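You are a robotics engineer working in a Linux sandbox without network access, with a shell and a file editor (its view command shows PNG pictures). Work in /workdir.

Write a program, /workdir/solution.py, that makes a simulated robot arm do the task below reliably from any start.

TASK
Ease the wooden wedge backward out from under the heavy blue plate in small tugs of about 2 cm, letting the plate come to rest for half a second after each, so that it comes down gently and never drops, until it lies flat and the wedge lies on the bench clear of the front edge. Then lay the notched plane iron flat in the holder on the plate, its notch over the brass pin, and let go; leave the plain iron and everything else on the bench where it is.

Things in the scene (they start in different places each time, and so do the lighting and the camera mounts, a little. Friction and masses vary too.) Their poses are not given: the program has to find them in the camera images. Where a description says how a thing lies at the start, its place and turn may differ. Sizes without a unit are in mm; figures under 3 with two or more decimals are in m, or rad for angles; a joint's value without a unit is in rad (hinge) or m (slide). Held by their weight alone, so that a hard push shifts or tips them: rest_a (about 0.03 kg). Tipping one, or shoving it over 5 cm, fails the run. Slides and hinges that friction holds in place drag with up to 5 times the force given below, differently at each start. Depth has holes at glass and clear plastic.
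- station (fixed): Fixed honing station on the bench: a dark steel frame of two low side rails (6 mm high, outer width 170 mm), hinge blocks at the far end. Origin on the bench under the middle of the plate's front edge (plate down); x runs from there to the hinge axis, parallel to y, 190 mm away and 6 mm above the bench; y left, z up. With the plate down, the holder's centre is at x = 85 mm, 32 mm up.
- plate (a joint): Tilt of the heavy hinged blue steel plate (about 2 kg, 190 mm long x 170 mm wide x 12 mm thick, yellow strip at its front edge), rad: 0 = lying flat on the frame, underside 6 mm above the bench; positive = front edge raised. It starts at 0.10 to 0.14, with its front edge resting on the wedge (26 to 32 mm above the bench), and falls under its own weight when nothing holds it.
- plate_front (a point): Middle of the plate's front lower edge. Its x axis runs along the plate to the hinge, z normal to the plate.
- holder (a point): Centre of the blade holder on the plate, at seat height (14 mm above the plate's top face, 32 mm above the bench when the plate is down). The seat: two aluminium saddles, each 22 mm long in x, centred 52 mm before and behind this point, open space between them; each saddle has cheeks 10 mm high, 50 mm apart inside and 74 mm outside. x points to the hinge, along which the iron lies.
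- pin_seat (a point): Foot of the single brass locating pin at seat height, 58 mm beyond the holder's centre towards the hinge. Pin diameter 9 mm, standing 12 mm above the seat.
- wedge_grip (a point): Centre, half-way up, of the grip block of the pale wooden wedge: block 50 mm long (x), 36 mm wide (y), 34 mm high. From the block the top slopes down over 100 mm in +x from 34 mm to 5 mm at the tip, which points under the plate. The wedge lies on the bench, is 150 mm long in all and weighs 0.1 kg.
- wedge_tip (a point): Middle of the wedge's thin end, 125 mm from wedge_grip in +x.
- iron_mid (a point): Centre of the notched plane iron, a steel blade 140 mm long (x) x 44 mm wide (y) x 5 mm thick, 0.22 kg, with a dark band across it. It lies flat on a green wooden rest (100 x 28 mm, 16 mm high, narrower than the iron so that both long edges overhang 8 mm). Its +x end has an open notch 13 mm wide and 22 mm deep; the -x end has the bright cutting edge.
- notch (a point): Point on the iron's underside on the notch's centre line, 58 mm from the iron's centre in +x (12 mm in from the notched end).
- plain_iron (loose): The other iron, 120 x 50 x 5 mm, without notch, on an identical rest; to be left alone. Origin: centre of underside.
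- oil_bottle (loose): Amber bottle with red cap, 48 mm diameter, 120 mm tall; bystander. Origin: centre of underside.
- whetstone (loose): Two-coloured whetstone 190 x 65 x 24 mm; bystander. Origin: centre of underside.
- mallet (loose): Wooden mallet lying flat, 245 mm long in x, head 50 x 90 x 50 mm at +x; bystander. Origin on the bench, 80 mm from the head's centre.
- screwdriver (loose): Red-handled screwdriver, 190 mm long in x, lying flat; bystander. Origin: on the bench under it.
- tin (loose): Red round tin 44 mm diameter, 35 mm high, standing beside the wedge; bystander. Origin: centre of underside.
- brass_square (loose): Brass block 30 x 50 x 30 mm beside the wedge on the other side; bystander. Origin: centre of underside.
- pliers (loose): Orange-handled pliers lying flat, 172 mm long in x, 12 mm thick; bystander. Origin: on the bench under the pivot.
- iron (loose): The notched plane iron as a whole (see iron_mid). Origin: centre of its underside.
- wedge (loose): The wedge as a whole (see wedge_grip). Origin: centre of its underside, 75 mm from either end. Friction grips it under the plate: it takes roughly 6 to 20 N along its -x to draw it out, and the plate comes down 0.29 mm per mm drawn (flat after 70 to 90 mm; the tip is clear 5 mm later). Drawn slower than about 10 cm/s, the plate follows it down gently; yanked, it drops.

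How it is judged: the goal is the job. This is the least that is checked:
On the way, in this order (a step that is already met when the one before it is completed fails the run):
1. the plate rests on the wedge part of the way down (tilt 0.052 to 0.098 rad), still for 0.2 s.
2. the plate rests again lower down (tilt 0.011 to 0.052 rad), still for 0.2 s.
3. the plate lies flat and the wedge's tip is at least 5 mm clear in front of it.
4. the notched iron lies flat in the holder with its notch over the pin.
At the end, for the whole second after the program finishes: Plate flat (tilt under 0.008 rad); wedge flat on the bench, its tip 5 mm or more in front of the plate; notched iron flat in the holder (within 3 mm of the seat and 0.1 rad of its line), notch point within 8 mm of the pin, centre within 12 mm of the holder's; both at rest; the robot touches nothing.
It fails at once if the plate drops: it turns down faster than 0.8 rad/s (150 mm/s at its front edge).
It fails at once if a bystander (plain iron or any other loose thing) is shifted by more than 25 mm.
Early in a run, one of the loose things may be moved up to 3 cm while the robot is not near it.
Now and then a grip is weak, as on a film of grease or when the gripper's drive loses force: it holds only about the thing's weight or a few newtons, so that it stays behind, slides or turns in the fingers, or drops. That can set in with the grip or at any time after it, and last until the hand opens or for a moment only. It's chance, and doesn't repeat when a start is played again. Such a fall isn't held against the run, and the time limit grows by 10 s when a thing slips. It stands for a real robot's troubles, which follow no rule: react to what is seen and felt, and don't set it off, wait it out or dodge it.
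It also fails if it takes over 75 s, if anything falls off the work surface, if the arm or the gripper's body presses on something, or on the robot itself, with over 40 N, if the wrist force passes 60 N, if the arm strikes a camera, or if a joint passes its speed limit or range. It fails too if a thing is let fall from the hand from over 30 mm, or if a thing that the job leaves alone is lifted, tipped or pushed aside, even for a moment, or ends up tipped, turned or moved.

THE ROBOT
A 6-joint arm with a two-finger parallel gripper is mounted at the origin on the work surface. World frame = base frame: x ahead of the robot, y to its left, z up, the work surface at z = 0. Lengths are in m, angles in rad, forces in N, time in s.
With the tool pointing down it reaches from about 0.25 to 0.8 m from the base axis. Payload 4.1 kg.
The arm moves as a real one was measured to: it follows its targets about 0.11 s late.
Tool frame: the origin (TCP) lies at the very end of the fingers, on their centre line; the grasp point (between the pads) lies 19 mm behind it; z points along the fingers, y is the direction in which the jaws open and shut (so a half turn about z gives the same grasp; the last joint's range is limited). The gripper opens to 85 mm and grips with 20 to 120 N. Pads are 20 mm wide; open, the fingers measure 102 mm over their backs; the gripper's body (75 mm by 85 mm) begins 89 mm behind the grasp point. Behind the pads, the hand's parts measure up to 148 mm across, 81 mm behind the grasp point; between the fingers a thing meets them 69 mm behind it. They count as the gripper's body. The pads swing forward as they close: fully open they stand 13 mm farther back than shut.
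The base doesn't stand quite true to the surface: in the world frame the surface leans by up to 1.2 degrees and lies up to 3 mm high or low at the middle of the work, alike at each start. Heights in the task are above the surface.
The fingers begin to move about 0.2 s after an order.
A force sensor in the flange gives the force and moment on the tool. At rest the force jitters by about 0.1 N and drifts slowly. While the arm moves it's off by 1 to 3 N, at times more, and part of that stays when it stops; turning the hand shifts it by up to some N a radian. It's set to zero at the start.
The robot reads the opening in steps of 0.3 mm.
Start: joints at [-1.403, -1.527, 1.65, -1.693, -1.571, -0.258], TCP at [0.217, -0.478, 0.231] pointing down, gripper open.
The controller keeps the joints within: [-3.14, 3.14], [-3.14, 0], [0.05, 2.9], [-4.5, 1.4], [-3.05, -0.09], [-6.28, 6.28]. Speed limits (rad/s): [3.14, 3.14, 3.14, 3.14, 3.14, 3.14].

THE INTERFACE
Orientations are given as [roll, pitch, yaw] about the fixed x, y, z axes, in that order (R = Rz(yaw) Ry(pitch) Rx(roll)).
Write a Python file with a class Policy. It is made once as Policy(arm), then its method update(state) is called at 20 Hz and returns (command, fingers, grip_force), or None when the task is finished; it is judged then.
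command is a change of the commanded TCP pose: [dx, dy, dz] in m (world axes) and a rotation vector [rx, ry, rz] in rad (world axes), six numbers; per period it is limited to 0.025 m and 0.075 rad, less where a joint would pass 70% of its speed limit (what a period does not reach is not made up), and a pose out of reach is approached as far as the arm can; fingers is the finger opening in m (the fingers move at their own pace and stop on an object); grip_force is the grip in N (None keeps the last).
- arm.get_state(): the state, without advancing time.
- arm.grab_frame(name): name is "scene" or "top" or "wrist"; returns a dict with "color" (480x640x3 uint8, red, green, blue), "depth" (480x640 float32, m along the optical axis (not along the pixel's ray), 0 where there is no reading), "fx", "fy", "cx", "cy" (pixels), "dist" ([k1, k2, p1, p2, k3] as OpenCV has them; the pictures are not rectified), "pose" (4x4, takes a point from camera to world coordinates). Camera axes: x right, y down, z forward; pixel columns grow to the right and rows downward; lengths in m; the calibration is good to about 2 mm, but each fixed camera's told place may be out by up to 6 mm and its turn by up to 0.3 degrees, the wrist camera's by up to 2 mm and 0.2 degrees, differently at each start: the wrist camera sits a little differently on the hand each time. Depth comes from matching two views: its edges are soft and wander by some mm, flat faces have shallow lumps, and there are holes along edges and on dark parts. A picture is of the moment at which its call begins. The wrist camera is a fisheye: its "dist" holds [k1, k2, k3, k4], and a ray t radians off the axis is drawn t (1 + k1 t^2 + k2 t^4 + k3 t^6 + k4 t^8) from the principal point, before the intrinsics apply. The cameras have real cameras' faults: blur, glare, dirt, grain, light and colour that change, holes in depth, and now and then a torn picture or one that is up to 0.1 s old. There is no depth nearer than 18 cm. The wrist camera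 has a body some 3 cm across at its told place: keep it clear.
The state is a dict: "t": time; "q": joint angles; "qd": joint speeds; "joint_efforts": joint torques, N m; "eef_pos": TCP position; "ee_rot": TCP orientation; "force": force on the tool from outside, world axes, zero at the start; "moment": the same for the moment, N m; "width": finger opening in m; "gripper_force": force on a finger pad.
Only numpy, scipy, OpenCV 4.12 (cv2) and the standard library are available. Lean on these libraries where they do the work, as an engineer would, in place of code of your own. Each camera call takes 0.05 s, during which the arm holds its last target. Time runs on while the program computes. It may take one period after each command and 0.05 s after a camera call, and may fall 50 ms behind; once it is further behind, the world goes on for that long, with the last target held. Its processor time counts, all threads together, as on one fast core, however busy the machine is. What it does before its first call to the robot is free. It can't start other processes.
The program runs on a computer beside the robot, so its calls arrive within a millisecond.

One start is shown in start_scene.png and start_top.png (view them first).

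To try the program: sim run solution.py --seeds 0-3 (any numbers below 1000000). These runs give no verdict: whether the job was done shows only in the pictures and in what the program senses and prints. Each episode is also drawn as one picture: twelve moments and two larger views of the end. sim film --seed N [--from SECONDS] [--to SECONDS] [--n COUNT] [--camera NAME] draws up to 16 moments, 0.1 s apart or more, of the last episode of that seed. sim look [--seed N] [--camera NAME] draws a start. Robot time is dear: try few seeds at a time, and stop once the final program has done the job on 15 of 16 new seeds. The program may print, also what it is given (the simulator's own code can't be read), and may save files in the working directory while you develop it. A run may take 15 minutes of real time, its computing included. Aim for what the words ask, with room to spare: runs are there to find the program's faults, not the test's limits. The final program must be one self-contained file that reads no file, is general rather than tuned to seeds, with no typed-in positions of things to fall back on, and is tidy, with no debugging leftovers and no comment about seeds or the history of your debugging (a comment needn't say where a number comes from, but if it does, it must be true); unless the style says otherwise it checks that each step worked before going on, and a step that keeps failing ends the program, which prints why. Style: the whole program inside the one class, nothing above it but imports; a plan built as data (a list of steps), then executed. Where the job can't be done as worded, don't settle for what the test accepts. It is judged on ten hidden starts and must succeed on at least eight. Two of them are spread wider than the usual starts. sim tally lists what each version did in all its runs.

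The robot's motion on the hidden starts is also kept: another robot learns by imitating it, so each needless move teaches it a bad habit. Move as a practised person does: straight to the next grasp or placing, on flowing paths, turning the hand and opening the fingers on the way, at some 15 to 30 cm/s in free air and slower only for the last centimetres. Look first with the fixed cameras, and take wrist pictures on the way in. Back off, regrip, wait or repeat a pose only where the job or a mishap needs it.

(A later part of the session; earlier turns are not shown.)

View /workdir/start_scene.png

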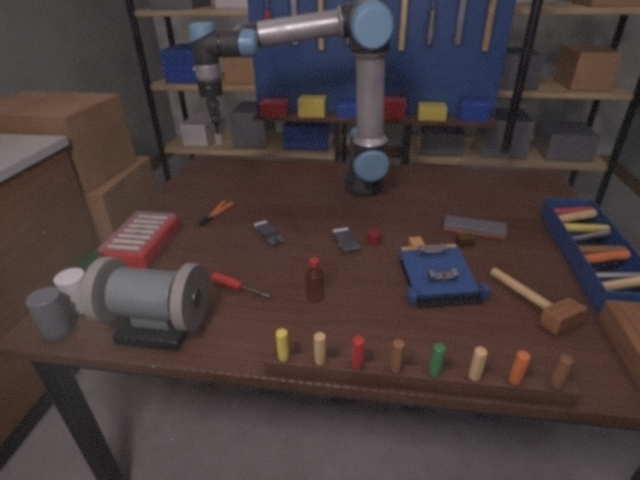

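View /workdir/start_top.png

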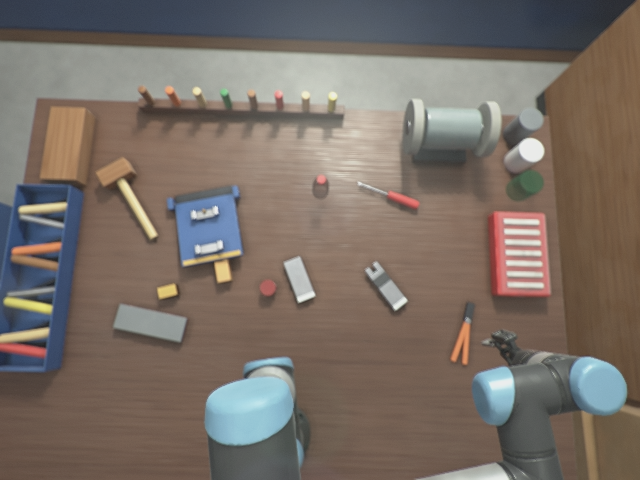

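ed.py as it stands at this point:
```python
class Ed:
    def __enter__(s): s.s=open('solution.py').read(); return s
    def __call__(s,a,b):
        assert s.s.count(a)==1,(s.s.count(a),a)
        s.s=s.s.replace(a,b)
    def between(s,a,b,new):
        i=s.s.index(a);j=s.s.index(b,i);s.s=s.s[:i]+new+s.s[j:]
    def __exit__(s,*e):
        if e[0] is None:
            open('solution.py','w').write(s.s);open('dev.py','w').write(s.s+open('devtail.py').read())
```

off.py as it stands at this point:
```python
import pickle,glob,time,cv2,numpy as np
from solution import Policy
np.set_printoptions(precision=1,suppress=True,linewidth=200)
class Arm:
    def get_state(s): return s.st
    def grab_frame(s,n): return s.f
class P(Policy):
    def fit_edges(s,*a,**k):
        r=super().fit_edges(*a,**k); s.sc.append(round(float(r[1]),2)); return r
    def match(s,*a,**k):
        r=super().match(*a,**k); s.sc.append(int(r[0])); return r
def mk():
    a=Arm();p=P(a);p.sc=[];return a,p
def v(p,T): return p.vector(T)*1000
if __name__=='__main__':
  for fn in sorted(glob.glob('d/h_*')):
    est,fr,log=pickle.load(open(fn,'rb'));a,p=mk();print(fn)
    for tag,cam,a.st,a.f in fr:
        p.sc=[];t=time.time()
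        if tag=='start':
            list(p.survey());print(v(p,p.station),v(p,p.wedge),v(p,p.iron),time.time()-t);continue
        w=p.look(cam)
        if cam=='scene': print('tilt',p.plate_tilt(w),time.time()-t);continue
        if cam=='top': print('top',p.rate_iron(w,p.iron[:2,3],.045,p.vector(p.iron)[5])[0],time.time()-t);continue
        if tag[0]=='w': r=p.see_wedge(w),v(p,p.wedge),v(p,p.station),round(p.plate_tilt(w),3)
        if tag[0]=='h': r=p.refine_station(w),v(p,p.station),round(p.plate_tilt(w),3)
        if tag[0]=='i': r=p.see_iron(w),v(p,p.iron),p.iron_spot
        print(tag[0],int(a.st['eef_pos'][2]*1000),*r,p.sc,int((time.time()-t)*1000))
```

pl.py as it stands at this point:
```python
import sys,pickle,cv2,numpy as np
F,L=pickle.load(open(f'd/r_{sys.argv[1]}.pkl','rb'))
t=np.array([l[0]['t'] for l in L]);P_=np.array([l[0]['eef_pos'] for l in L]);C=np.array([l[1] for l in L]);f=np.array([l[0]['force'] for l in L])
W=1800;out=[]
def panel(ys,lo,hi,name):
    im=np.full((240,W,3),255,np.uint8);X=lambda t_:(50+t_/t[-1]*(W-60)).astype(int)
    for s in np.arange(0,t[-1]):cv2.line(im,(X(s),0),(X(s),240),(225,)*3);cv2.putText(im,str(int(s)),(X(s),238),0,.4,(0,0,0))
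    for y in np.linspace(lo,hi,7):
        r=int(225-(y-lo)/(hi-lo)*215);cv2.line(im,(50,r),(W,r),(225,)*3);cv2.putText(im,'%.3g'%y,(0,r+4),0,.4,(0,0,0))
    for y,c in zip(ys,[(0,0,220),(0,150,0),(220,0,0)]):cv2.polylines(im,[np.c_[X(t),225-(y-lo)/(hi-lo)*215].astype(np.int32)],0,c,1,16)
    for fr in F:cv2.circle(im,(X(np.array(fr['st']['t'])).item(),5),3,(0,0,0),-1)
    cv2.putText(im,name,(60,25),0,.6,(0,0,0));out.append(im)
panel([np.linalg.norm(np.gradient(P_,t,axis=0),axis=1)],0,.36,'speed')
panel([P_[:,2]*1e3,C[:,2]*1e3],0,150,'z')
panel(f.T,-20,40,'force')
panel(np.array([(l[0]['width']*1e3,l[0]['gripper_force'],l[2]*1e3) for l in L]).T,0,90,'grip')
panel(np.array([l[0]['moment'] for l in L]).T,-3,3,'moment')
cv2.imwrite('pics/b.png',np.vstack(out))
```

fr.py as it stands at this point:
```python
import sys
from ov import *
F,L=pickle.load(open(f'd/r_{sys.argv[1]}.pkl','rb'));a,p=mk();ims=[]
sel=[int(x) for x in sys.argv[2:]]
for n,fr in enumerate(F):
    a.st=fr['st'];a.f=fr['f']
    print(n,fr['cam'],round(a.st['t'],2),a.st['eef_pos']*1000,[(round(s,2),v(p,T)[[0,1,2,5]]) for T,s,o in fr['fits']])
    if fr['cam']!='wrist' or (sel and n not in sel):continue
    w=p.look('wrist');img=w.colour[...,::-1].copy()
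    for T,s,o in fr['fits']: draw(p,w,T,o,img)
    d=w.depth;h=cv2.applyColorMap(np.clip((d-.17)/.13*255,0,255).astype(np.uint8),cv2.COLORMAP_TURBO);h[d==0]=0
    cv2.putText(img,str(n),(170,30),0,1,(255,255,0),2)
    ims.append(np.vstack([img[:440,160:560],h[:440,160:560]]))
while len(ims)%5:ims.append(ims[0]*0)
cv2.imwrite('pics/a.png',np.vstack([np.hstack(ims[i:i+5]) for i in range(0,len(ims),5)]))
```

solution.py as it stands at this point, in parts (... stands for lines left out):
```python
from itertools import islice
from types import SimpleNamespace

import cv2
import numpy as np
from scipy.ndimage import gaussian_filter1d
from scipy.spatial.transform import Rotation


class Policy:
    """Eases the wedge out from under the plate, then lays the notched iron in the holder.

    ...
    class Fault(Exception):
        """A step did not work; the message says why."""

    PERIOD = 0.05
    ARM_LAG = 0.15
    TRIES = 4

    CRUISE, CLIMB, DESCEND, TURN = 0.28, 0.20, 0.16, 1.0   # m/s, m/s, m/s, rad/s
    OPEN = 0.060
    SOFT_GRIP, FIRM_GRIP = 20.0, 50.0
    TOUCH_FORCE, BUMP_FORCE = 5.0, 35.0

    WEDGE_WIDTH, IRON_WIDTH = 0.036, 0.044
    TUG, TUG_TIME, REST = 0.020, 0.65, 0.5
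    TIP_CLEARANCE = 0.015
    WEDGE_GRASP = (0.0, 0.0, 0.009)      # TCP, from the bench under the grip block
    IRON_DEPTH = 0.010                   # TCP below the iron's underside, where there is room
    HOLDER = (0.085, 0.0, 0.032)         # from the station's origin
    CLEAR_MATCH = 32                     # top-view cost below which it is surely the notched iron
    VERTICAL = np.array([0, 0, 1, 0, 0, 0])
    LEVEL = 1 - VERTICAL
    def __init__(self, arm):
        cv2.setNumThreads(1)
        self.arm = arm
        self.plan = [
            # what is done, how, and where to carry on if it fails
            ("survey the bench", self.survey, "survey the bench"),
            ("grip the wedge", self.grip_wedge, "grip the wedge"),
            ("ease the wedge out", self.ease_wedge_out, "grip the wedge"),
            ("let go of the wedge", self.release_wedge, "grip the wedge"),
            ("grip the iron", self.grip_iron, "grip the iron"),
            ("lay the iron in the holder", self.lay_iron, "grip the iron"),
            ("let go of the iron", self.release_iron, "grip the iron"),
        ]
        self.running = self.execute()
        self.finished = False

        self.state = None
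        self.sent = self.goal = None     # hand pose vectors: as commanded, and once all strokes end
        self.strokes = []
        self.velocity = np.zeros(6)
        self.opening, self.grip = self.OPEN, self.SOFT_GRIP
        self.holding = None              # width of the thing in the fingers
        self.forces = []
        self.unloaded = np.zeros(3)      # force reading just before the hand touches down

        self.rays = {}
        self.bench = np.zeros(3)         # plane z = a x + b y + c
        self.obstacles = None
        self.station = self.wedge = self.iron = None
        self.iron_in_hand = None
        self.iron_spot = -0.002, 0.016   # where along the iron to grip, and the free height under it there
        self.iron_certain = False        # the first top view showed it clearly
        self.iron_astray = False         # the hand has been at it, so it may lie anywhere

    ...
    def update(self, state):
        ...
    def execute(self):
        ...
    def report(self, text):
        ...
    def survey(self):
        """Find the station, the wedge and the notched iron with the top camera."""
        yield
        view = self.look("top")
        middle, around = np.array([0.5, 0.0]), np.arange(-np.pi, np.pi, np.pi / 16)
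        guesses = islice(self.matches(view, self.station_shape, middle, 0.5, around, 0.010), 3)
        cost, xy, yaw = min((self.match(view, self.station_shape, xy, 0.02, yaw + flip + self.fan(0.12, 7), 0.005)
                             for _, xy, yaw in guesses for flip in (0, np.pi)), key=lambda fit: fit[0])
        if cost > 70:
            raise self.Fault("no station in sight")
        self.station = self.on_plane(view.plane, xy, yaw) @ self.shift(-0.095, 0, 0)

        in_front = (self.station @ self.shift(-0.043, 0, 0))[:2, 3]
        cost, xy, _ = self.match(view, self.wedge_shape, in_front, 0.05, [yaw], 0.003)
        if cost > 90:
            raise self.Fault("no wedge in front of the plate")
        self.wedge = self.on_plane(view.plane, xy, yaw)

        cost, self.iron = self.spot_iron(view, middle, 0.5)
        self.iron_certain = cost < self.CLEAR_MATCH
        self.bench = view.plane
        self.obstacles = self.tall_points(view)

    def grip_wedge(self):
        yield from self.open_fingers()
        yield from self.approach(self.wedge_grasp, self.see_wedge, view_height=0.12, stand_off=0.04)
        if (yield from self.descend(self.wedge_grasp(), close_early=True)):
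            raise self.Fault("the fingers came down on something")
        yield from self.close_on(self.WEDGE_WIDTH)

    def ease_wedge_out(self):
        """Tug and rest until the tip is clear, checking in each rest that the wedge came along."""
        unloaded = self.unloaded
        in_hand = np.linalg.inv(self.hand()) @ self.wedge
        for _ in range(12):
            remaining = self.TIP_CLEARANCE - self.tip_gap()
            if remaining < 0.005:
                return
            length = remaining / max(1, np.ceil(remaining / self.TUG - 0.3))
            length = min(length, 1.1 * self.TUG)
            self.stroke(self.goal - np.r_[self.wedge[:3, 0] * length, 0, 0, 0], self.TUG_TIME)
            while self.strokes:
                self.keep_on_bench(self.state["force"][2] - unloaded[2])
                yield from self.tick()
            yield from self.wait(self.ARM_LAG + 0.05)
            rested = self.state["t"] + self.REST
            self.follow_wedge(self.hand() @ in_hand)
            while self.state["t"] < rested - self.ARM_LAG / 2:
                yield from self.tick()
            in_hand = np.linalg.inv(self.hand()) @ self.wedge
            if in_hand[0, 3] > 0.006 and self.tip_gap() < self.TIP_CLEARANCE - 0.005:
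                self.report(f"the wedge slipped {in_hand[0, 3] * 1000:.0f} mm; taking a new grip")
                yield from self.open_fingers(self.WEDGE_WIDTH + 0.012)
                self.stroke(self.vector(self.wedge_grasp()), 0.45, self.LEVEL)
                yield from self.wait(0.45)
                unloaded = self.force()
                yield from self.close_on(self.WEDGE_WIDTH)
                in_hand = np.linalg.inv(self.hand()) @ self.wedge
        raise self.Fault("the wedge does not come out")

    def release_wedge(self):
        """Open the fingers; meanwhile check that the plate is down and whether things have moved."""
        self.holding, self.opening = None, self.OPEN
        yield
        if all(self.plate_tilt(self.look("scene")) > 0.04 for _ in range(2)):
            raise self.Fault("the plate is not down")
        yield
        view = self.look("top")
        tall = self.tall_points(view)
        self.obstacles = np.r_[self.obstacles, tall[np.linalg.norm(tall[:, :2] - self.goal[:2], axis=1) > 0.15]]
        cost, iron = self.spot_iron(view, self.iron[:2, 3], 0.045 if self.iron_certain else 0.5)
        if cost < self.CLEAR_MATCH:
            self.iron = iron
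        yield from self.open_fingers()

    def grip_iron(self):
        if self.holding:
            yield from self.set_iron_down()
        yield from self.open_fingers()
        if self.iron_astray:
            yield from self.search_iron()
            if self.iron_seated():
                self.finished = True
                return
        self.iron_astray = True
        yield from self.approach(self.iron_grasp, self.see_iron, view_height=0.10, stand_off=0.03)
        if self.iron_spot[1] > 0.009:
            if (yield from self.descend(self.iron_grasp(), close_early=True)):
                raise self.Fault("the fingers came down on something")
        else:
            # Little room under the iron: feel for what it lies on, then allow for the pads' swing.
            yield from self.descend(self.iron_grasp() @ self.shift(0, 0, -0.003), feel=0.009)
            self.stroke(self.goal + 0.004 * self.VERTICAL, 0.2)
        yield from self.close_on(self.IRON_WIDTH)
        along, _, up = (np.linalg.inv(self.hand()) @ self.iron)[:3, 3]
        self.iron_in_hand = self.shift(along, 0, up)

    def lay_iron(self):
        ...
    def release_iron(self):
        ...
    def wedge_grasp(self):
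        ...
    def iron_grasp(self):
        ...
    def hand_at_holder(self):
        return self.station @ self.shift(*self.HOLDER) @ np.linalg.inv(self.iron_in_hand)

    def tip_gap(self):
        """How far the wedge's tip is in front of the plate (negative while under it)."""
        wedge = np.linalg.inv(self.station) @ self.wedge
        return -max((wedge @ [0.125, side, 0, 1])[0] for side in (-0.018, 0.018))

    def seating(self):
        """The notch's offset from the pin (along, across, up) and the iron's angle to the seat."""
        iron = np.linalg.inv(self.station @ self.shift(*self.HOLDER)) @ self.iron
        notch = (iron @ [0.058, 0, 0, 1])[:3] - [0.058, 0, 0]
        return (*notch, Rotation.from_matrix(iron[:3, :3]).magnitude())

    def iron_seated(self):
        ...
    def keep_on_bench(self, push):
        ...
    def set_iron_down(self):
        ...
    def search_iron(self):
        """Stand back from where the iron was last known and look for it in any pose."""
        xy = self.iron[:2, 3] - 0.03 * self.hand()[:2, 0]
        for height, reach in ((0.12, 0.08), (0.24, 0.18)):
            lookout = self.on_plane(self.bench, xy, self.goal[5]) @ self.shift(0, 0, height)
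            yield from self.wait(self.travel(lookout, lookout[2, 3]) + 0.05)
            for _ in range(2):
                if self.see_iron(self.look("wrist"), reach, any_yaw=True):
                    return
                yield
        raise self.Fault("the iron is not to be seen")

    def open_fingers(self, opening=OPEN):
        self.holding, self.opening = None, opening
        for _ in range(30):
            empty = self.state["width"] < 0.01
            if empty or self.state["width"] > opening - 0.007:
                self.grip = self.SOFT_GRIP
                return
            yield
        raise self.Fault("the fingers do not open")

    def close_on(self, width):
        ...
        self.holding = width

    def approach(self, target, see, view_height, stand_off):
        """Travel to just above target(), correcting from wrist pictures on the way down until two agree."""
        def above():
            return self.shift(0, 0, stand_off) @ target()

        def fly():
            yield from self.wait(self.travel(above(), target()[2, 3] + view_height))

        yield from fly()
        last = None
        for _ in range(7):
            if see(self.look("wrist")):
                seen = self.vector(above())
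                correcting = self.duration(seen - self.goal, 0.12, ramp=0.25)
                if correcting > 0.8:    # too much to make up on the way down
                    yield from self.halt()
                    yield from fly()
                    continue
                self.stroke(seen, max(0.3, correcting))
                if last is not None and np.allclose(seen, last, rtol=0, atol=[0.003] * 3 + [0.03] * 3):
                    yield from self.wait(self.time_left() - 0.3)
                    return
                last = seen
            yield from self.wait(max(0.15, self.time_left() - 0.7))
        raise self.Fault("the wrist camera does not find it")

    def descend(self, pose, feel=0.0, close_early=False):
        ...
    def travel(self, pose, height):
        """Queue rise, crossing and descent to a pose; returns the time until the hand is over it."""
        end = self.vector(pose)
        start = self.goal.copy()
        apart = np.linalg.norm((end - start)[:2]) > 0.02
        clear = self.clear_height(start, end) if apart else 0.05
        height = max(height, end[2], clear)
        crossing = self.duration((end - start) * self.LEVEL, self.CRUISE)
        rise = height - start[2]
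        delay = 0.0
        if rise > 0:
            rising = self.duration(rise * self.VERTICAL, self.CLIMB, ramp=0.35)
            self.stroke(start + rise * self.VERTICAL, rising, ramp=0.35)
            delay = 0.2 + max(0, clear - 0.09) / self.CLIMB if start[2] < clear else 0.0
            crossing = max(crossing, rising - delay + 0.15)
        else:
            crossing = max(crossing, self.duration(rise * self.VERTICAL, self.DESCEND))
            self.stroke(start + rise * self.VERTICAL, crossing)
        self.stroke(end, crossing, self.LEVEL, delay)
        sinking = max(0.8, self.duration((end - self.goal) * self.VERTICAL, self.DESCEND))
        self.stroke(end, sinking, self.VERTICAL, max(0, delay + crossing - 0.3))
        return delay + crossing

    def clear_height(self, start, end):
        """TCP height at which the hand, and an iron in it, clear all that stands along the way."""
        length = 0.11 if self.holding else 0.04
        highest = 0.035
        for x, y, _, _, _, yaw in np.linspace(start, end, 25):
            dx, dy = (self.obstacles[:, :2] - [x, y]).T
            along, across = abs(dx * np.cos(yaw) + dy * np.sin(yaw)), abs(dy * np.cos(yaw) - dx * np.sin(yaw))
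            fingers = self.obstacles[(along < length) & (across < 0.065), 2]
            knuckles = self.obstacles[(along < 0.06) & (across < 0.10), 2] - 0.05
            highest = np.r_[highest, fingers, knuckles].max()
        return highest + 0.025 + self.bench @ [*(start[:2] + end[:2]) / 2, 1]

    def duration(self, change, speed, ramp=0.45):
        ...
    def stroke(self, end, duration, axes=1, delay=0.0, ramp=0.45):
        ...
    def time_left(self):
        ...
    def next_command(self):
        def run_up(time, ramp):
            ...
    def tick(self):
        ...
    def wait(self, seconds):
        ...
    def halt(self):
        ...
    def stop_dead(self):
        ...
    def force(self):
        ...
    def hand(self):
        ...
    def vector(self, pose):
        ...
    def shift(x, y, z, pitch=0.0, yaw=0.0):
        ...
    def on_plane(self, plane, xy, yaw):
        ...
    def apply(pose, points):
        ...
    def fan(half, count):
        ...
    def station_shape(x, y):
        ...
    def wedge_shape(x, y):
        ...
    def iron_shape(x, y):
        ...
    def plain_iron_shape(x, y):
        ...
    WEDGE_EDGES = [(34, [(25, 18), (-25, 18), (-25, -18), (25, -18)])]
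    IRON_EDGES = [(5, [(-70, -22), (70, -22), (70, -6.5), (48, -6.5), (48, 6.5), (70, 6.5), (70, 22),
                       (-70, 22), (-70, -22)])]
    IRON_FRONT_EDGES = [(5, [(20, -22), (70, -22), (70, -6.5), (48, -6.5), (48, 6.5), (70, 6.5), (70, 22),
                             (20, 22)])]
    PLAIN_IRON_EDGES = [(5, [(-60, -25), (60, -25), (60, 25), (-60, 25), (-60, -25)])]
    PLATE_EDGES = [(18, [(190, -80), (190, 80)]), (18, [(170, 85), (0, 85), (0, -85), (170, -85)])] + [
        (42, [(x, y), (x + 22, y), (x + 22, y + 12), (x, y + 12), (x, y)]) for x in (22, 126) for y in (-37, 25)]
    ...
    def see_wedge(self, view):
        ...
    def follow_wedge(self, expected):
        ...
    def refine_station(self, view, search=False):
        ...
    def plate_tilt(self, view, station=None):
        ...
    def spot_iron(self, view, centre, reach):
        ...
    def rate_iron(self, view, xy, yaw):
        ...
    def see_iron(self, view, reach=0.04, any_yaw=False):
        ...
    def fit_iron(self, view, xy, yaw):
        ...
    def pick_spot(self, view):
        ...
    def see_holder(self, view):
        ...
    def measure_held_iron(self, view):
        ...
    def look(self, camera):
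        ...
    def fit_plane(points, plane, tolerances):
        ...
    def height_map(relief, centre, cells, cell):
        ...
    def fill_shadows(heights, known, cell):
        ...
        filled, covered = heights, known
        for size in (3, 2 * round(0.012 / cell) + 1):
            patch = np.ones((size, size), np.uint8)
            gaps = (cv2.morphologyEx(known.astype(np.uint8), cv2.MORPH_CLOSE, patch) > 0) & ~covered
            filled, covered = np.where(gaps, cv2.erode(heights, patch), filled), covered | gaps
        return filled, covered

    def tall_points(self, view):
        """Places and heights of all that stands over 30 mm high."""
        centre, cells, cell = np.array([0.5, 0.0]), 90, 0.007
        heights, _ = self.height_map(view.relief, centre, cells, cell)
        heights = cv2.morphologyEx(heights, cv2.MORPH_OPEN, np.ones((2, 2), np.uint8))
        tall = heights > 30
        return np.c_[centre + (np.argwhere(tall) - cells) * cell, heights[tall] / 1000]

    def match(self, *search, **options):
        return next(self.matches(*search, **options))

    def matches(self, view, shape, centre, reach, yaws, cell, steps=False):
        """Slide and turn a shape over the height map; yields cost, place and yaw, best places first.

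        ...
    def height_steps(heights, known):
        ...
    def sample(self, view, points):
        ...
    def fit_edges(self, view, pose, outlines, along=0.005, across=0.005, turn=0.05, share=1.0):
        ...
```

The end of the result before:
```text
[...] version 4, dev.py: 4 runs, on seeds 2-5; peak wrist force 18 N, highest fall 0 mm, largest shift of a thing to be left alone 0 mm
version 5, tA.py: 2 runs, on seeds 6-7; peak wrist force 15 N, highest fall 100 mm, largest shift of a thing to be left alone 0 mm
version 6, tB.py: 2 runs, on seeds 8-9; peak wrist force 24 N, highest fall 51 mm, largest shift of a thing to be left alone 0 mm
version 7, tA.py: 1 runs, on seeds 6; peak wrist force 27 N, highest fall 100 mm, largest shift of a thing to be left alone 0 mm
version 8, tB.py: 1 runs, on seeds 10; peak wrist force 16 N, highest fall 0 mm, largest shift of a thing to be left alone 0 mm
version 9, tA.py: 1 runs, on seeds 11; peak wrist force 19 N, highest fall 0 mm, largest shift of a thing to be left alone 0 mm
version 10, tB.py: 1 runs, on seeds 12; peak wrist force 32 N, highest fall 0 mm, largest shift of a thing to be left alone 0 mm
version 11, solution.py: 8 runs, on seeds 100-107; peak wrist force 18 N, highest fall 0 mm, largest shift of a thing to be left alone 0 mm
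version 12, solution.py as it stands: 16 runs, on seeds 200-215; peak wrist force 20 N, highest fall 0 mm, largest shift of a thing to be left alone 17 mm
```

```bash
cd /workdir; python3 - <<'E'
import cv2,numpy as np,glob
o=[]
for s in range(200,216):
    im=cv2.imread(glob.glob(f'pics/part_*_{s}.png')[0])
    a=cv2.cvtColor(im[:450,:600],6);b=cv2.cvtColor(im[450:,600:],6)
    d=np.dstack([b,b,a])[100:370,60:540].copy();cv2.putText(d,str(s),(5,20),0,.7,(0,255,255),2);o.append(d)
cv2.imwrite('pics/c.png',np.vstack([np.hstack(o[i:i+4]) for i in range(0,16,4)]))
E
```

View /workdir/pics/c.png

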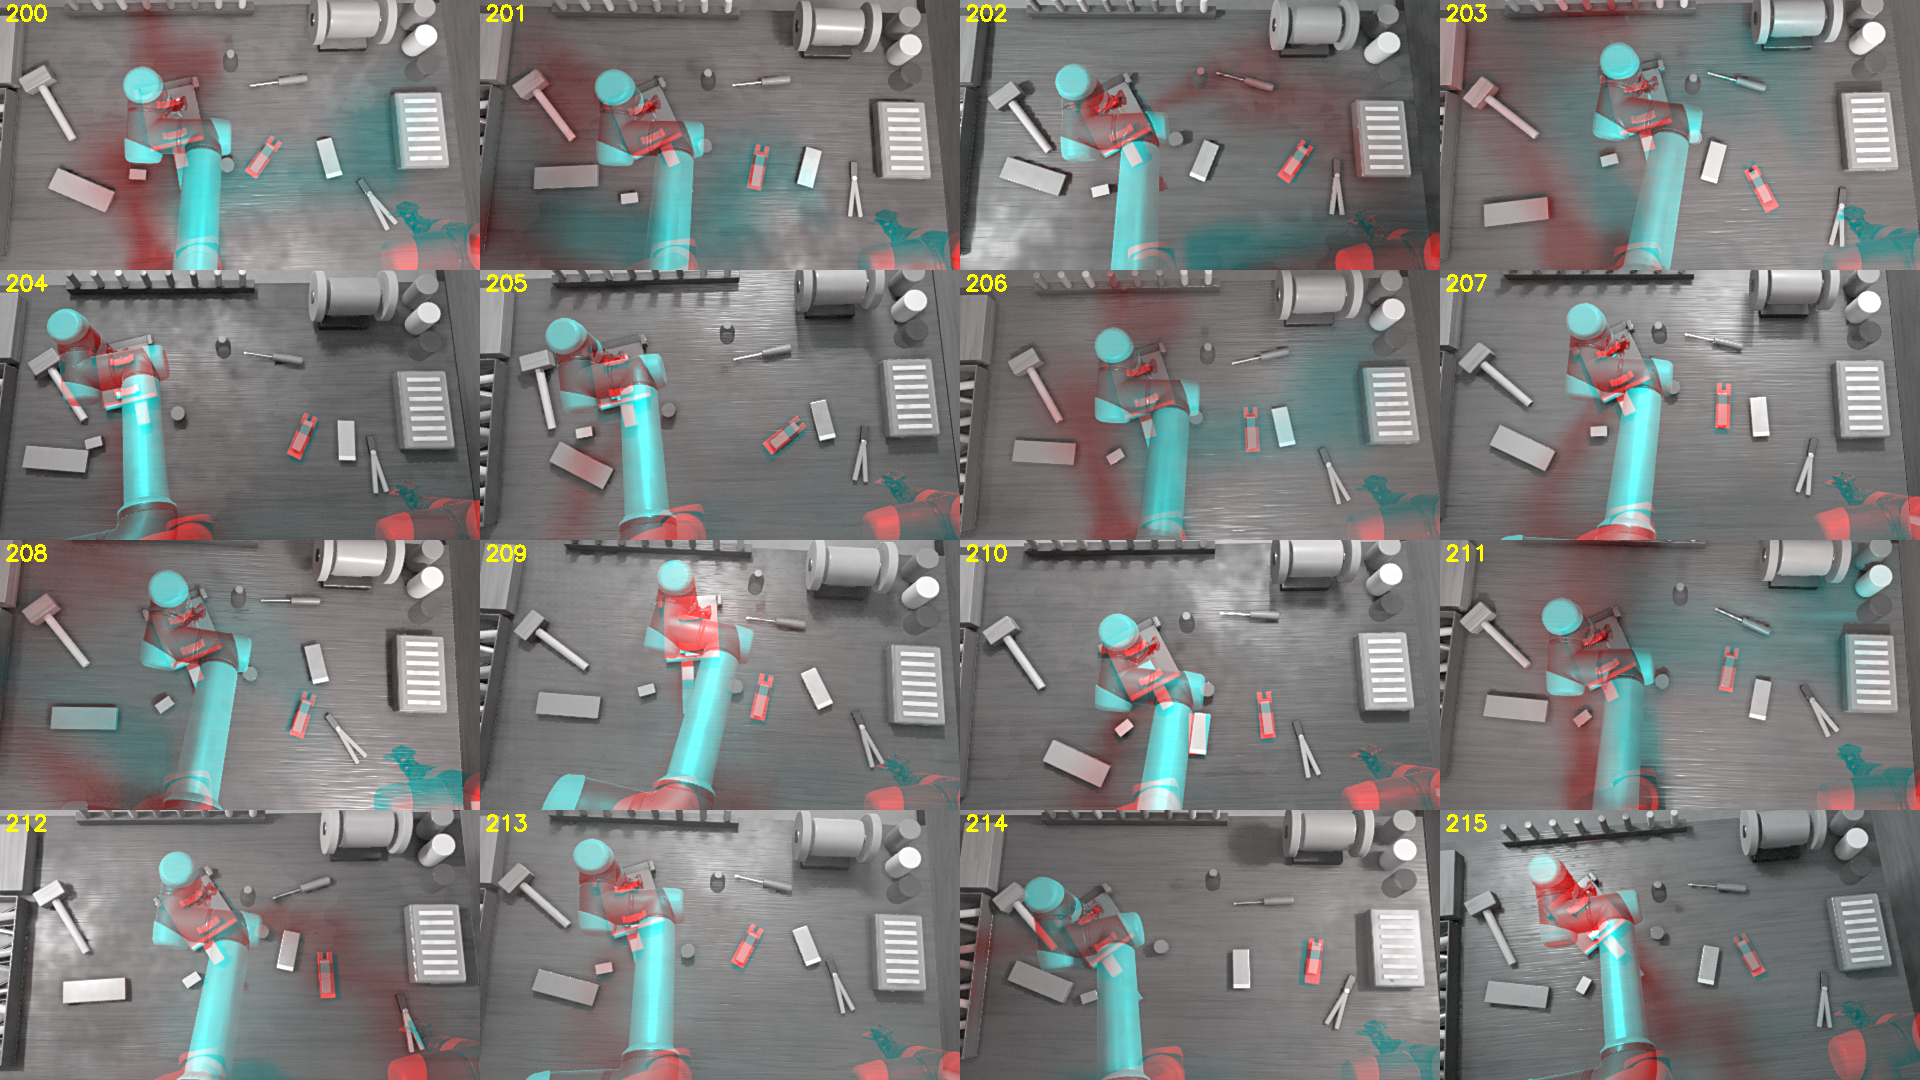

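```bash
cd /workdir; sim film --seed 210 --camera wrist --from 3.2 --to 12.5 --n 16; sim look --seed 210 --camera top; ls -t pics | head -3
```

View /workdir/pics/part_17_210.png

View /workdir/pics/part_11_210.png

```text
picture: /workdir/pics/part_17_210.png
picture: /workdir/pics/look_1.png
look_1.png
part_17_210.png
c.png
```

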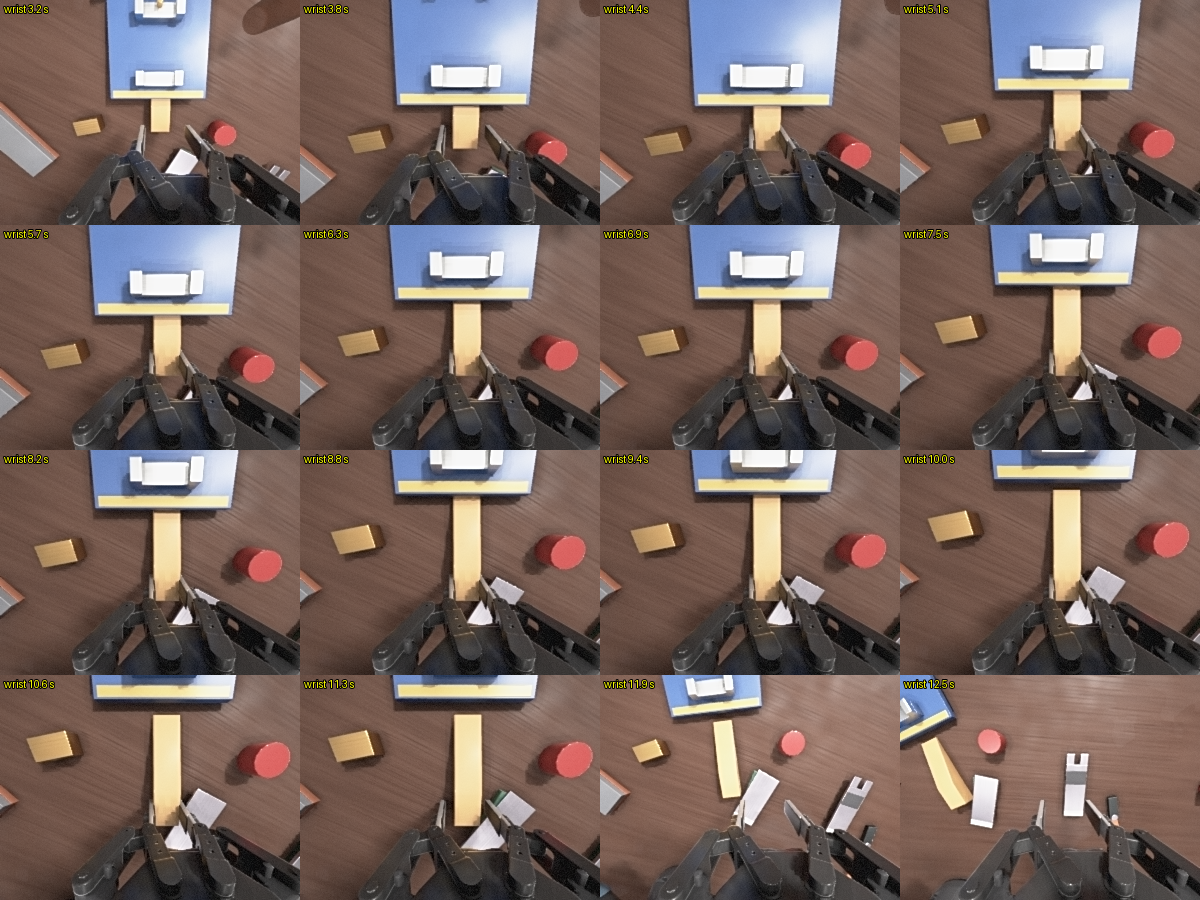

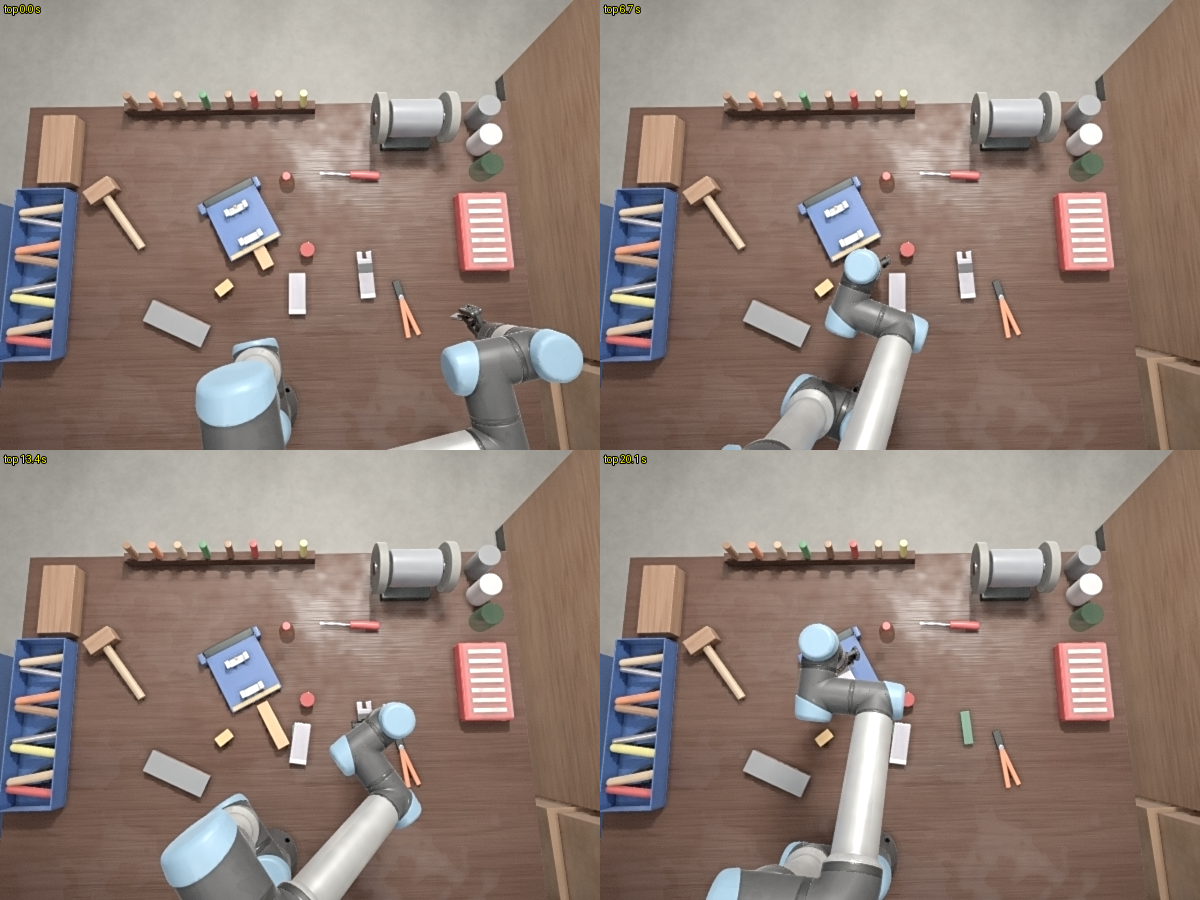

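```bash
cd /workdir; python3 - <<'E'
from ed import Ed
with Ed() as r:
    r("    OPEN = 0.060\n","    OPEN, SLACK = 0.060, 0.010           # finger opening to grip with; added to a thing's width to let go\n")
    r("        self.obstacles = None\n","        self.obstacles = None            # x, y and height of what stands on the bench\n        self.top_error = None            # what to add to the top camera's x and y\n")
    r('''        yield from self.open_fingers()
        yield from self.approach(self.wedge_grasp, self.see_wedge, view_height=0.12, stand_off=0.04)
''','''        yield from self.open_fingers(self.WEDGE_WIDTH + self.SLACK)
        yield from self.approach(self.wedge_grasp, self.see_wedge, view_height=0.12, stand_off=0.04)
        if self.top_error is None:
            self.top_error = self.wedge[:2, 3] - self.surveyed_wedge
            self.obstacles[:, :2] += self.top_error
''')
    r("        self.wedge = self.on_plane(view.plane, xy, yaw)\n\n","        self.wedge, self.surveyed_wedge = self.on_plane(view.plane, xy, yaw), xy\n\n")
    r("        self.top_error = None  ","        self.surveyed_wedge = None       # where the top camera saw the wedge\n        self.top_error = None  ")
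    r('''        unloaded = self.unloaded
''','''        unloaded = self.unloaded
        way_out = self.way_out()
''')
    r("self.goal - np.r_[self.wedge[:3, 0] * length, 0, 0, 0]","self.goal + np.r_[way_out * length, 0, 0, 0]")
    r("self.WEDGE_WIDTH + 0.012","self.WEDGE_WIDTH + self.SLACK")
    r("self.holding, self.opening = None, self.OPEN\n","self.holding, self.opening = None, self.WEDGE_WIDTH + self.SLACK\n")
    r('''        tall = self.tall_points(view)
        self.obstacles = np.r_[self.obstacles, tall[np.linalg.norm(tall[:, :2] - self.goal[:2], axis=1) > 0.15]]
''','''        seen = self.raised_points(view) + [*self.top_error, 0]
        self.obstacles = np.r_[self.obstacles, seen[np.linalg.norm(seen[:, :2] - self.goal[:2], axis=1) > 0.15]]
''')
    r('''            self.iron = iron
        yield from self.open_fingers()
''','''            self.iron = iron
        yield from self.open_fingers(self.opening)
''')
    r('''        if self.holding:
            yield from self.set_iron_down()
        yield from self.open_fingers()
        if self.iron_astray:
''','''        if self.iron_astray:
            if self.holding:
                yield from self.set_iron_down()
            yield from self.open_fingers(self.IRON_WIDTH + self.SLACK)
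''')
    r('''        yield from self.open_fingers()
        self.stroke(self.goal + 0.08''','''        yield from self.open_fingers(self.OPEN)
        self.stroke(self.goal + 0.08''')
    r('''    def open_fingers(self, opening=OPEN):
        self.holding, self.opening = None, opening
''','''    def open_fingers(self, opening):
        """Open to at least `opening`, and wait for that unless the fingers had shut on nothing."""
        self.holding, self.opening = None, max(self.opening, opening)
''')
    r("            yield from self.wait(self.travel(lookout, lookout[2, 3]) + 0.05)\n","            yield from self.travel(lookout, lookout[2, 3])\n")
    r('''        def fly():
            yield from self.wait(self.travel(above(), target()[2, 3] + view_height))

        yield from fly()
''','''        yield from self.travel(above(), target()[2, 3] + view_height)
''')
    r("                    yield from fly()\n","                    yield from self.travel(above(), target()[2, 3] + view_height)\n")
    r('"""Queue rise, crossing and descent to a pose; returns the time until the hand is over it."""','"""Rise to `height` and cross to a pose; returns as the hand starts coming down on it."""')
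    r('''        return delay + crossing
''','''        yield from self.wait(0.25)
        if not self.holding:
            self.opening = self.OPEN
        yield from self.wait(delay + crossing - 0.25)
''')
    r.between("        highest = 0.035\n","            highest = np.r_",'''        highest = 0.035
        tall = self.obstacles[self.obstacles[:, 2] > highest]
        for x, y, _, _, _, yaw in np.linspace(start, end, 25):
            dx, dy = (tall[:, :2] - [x, y]).T
            along, across = abs(dx * np.cos(yaw) + dy * np.sin(yaw)), abs(dy * np.cos(yaw) - dx * np.sin(yaw))
            fingers = tall[(along < length) & (across < 0.065), 2]
            knuckles = tall[(along < 0.06) & (across < 0.10), 2] - 0.05
''')
    r("self.obstacles = self.tall_points(view)","self.obstacles = self.raised_points(view)")
    r.between("    def tall_points","    def match(",'''    def raised_points(self, view):
        """Places and heights of all that stands over 10 mm high."""
        centre, cells, cell = np.array([0.5, 0.0]), 125, 0.005
        heights, _ = self.height_map(view.relief, centre, cells, cell)
        heights = grey_opening(heights, size=2)
        raised = heights > 10
        return np.c_[centre + (np.argwhere(raised) - cells) * cell, heights[raised] / 1000]

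''')
    r("import gaussian_filter1d","import gaussian_filter1d, grey_opening")
    r('''    def seating(self):''','''    def way_out(self):
        """The hand's move per metre drawn: straight back, or aslant if something lies in the way."""
        draw = self.TIP_CLEARANCE - self.tip_gap()
        x, y, _ = self.apply(np.linalg.inv(self.wedge), self.obstacles).T
        before_plate = self.apply(np.linalg.inv(self.station), self.obstacles)[:, 0] < -0.012
        on_wedge = (x > -0.038) & (abs(y) < 0.03)
        others = before_plate & ~on_wedge & (np.hypot(x, y) < 0.2)
        drawn = np.linspace(0, draw, 15)[:, None]
        wedge = np.linalg.inv(self.station) @ self.wedge

        def cost(slant):
            along, across = abs(x[others] + drawn), abs(y[others] - slant * drawn)
            gaps = [np.hypot(np.maximum(along - length, 0), np.maximum(across - width, 0))
                    for length, width in ((0.025, 0.018), (0.012, 0.033))]    # the block; the fingers
            crowding = np.maximum(0.018 - np.min(gaps, axis=(0, 1)), 0)
            tip = wedge @ [0.125 + self.tip_gap(), -slant * self.tip_gap(), 0, 1]
            hits_rail = abs(tip[1]) > 0.048
            return hits_rail, np.linalg.norm(crowding) + 0.02 * abs(slant)

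        return self.wedge[:3, :3] @ [-1, min(self.fan(0.45, 19), key=cost), 0]

    def seating(self):''')
E
awk 'length>120' solution.py; cat > tw.py <<'E'
from off import *
for f in glob.glob('d/r_*'):
    try:F,_=pickle.load(open(f,'rb'))
    except Exception:continue
    a,p=mk();a.st,a.f=F[0]['st'],F[0]['f'];list(p.survey())
    for fr in F[1:3]:
        a.st,a.f=fr['st'],fr['f'];p.see_wedge(p.look('wrist'))
    p.obstacles[:,:2]+=p.wedge[:2,3]-p.surveyed_wedge;t=time.time()
    o=p.obstacles;b=o[(o[:,2]>.06)&(o[:,0]>.55)&(o[:,0]<.76)&(abs(o[:,1]+.07)<.07)]
    print(f,round((p.wedge[:3,:3].T@p.way_out())[1],2),round(time.time()-t,3),len(b),b[:,2].max().round(3))
E
python3 tw.py; cat dev.py - > tA.py <<'E'
    def way_out(s):
        w=super().way_out();print('slant',s.wedge[:3,:3].T@w,(np.linalg.inv(s.station)@s.wedge)[:2,3]);return w
E
sim run tA.py --seeds 210; sim tally | tail -2;  sim film --seed 210 --camera wrist --from 4 --to 12.5 --n 16
```

```text
d/r_9652.pkl 0.0 0.003 20 0.121
d/r_588.pkl -0.0 0.003 12 0.113
d/r_913.pkl 0.0 0.002 21 0.116
d/r_8170.pkl 0.0 0.002 16 0.119
d/r_9380.pkl -0.0 0.002 27 0.115
d/r_809b.pkl -0.0 0.002 16 0.115
d/r_1316.pkl 0.0 0.002 18 0.117
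d/r_8646.pkl -0.0 0.003 17 0.12
d/r_9894.pkl 0.0 0.003 19 0.117
d/r_9605.pkl 0.0 0.005 22 0.122
d/r_738.pkl -0.0 0.003 20 0.116
d/r_253.pkl 0.0 0.003 28 0.116
d/r_1335.pkl 0.0 0.003 23 0.122
seed 210: ran (20.21 s, 0.36 s of it while the program computed)
  peaks (forces smoothed over 0.04 s; joint_speed as a share of its limit): {'wrist_N': 15.74, 'joint_speed': 0.24}
  printed:
    slant [-1.00000000e+00  3.50000000e-01  1.68740511e-18] [-0.04049046 -0.00567216]
     18.8 s  iron seated: notch -0.1 mm along and 0.2 mm across from the pin, 0.4 mm high, 0.008 rad off
     18.8 s  done
    d/r_9008.pkl
seed 210 drawn, picture: /workdir/pics/film_49_210.png
1 run
version 13, tA.py: 1 runs, on seeds 210; peak wrist force 16 N, highest fall 0 mm, largest shift of a thing to be left alone 0 mm
The program as it stands hasn't run.
picture: /workdir/pics/part_18_210.png
```

View /workdir/pics/part_18_210.png

```bash
cd /workdir; python3 pl.py 9008; python3 fr.py 9008 1 | cut -c1-150
```

View /workdir/pics/b.png

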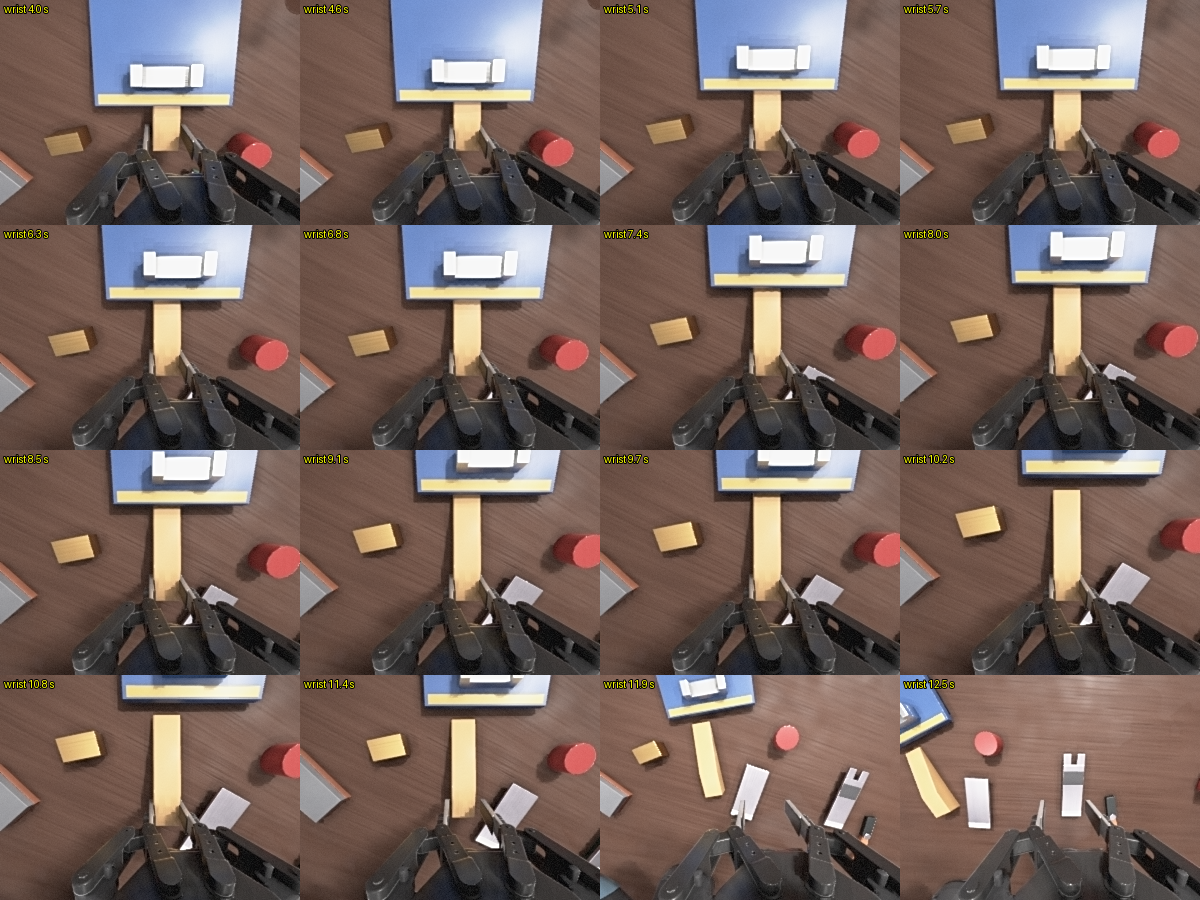

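```text
0 top 0.05 [ 216.8 -478.1  231.2] []
1 wrist 2.76 [424.2   7.  121. ] [(0.72, array([423.5,  15.2,  -2.4, 472.7])), (0.75, array([456. ,  38.8,  21.6, 473.9]))]
2 wrist 2.96 [425.1   9.6 104.2] [(0.7, array([422.5,  15.1,  -2.4, 472.7])), (0.73, array([456.3,  38.9,  21.6, 472.2]))]
3 wrist 5.11 [402.   12.1   6.7] [(0.84, array([402.1,  12.4,  -2.6, 472.5]))]
4 wrist 6.41 [381.    9.3   6.4] [(0.77, array([381.1,   9.5,  -2.9, 472.4]))]
5 wrist 7.71 [359.9   6.4   6.2] [(0.84, array([360. ,   6.5,  -3.2, 472.4]))]
6 wrist 9.01 [338.9   3.5   5.9] [(0.84, array([339.2,   3.8,  -3.5, 472.4]))]
7 wrist 10.31 [317.7   0.6   5.6] [(0.8, array([317.8,   0.7,  -3.8, 472.5]))]
8 scene 10.81 [317.7   0.6   5.6] []
9 top 10.91 [317.7   0.6   5.6] []
10 wrist 12.76 [ 371.2 -301.3   97.9] [(0.75, array([ 372.1, -292.6,   11.9,   52. ])), (0.65, array([  371.8,  -292.5,    11.9, -3091.6])), (0.45, ar
11 wrist 12.96 [ 371.7 -303.4   82.3] [(0.74, array([ 372. , -292.6,   11.8,   56.1])), (0.63, array([  371.9,  -292.6,    11.8, -3085.5])), (0.42, ar
12 wrist 16.26 [528.9  74.6  79.2] [(0.42, array([531.1,  75.4,  88.9, 460.9])), (0.53, array([455.2,  38. ,  -1.3, 471. ]))]
13 wrist 16.46 [529.7  76.4  68.5] [(0.38, array([531.4,  77.1,  78.2, 463.6])), (0.57, array([455.2,  38. ,  -1.3, 471. ]))]
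14 wrist 18.81 [529.2  75.8 100.3] [(0.64, array([455.4,  37.8,  -1.3, 471. ])), (0.74, array([530.7,  76. ,  31.9, 479. ])), (0.65, array([  530.6,
```

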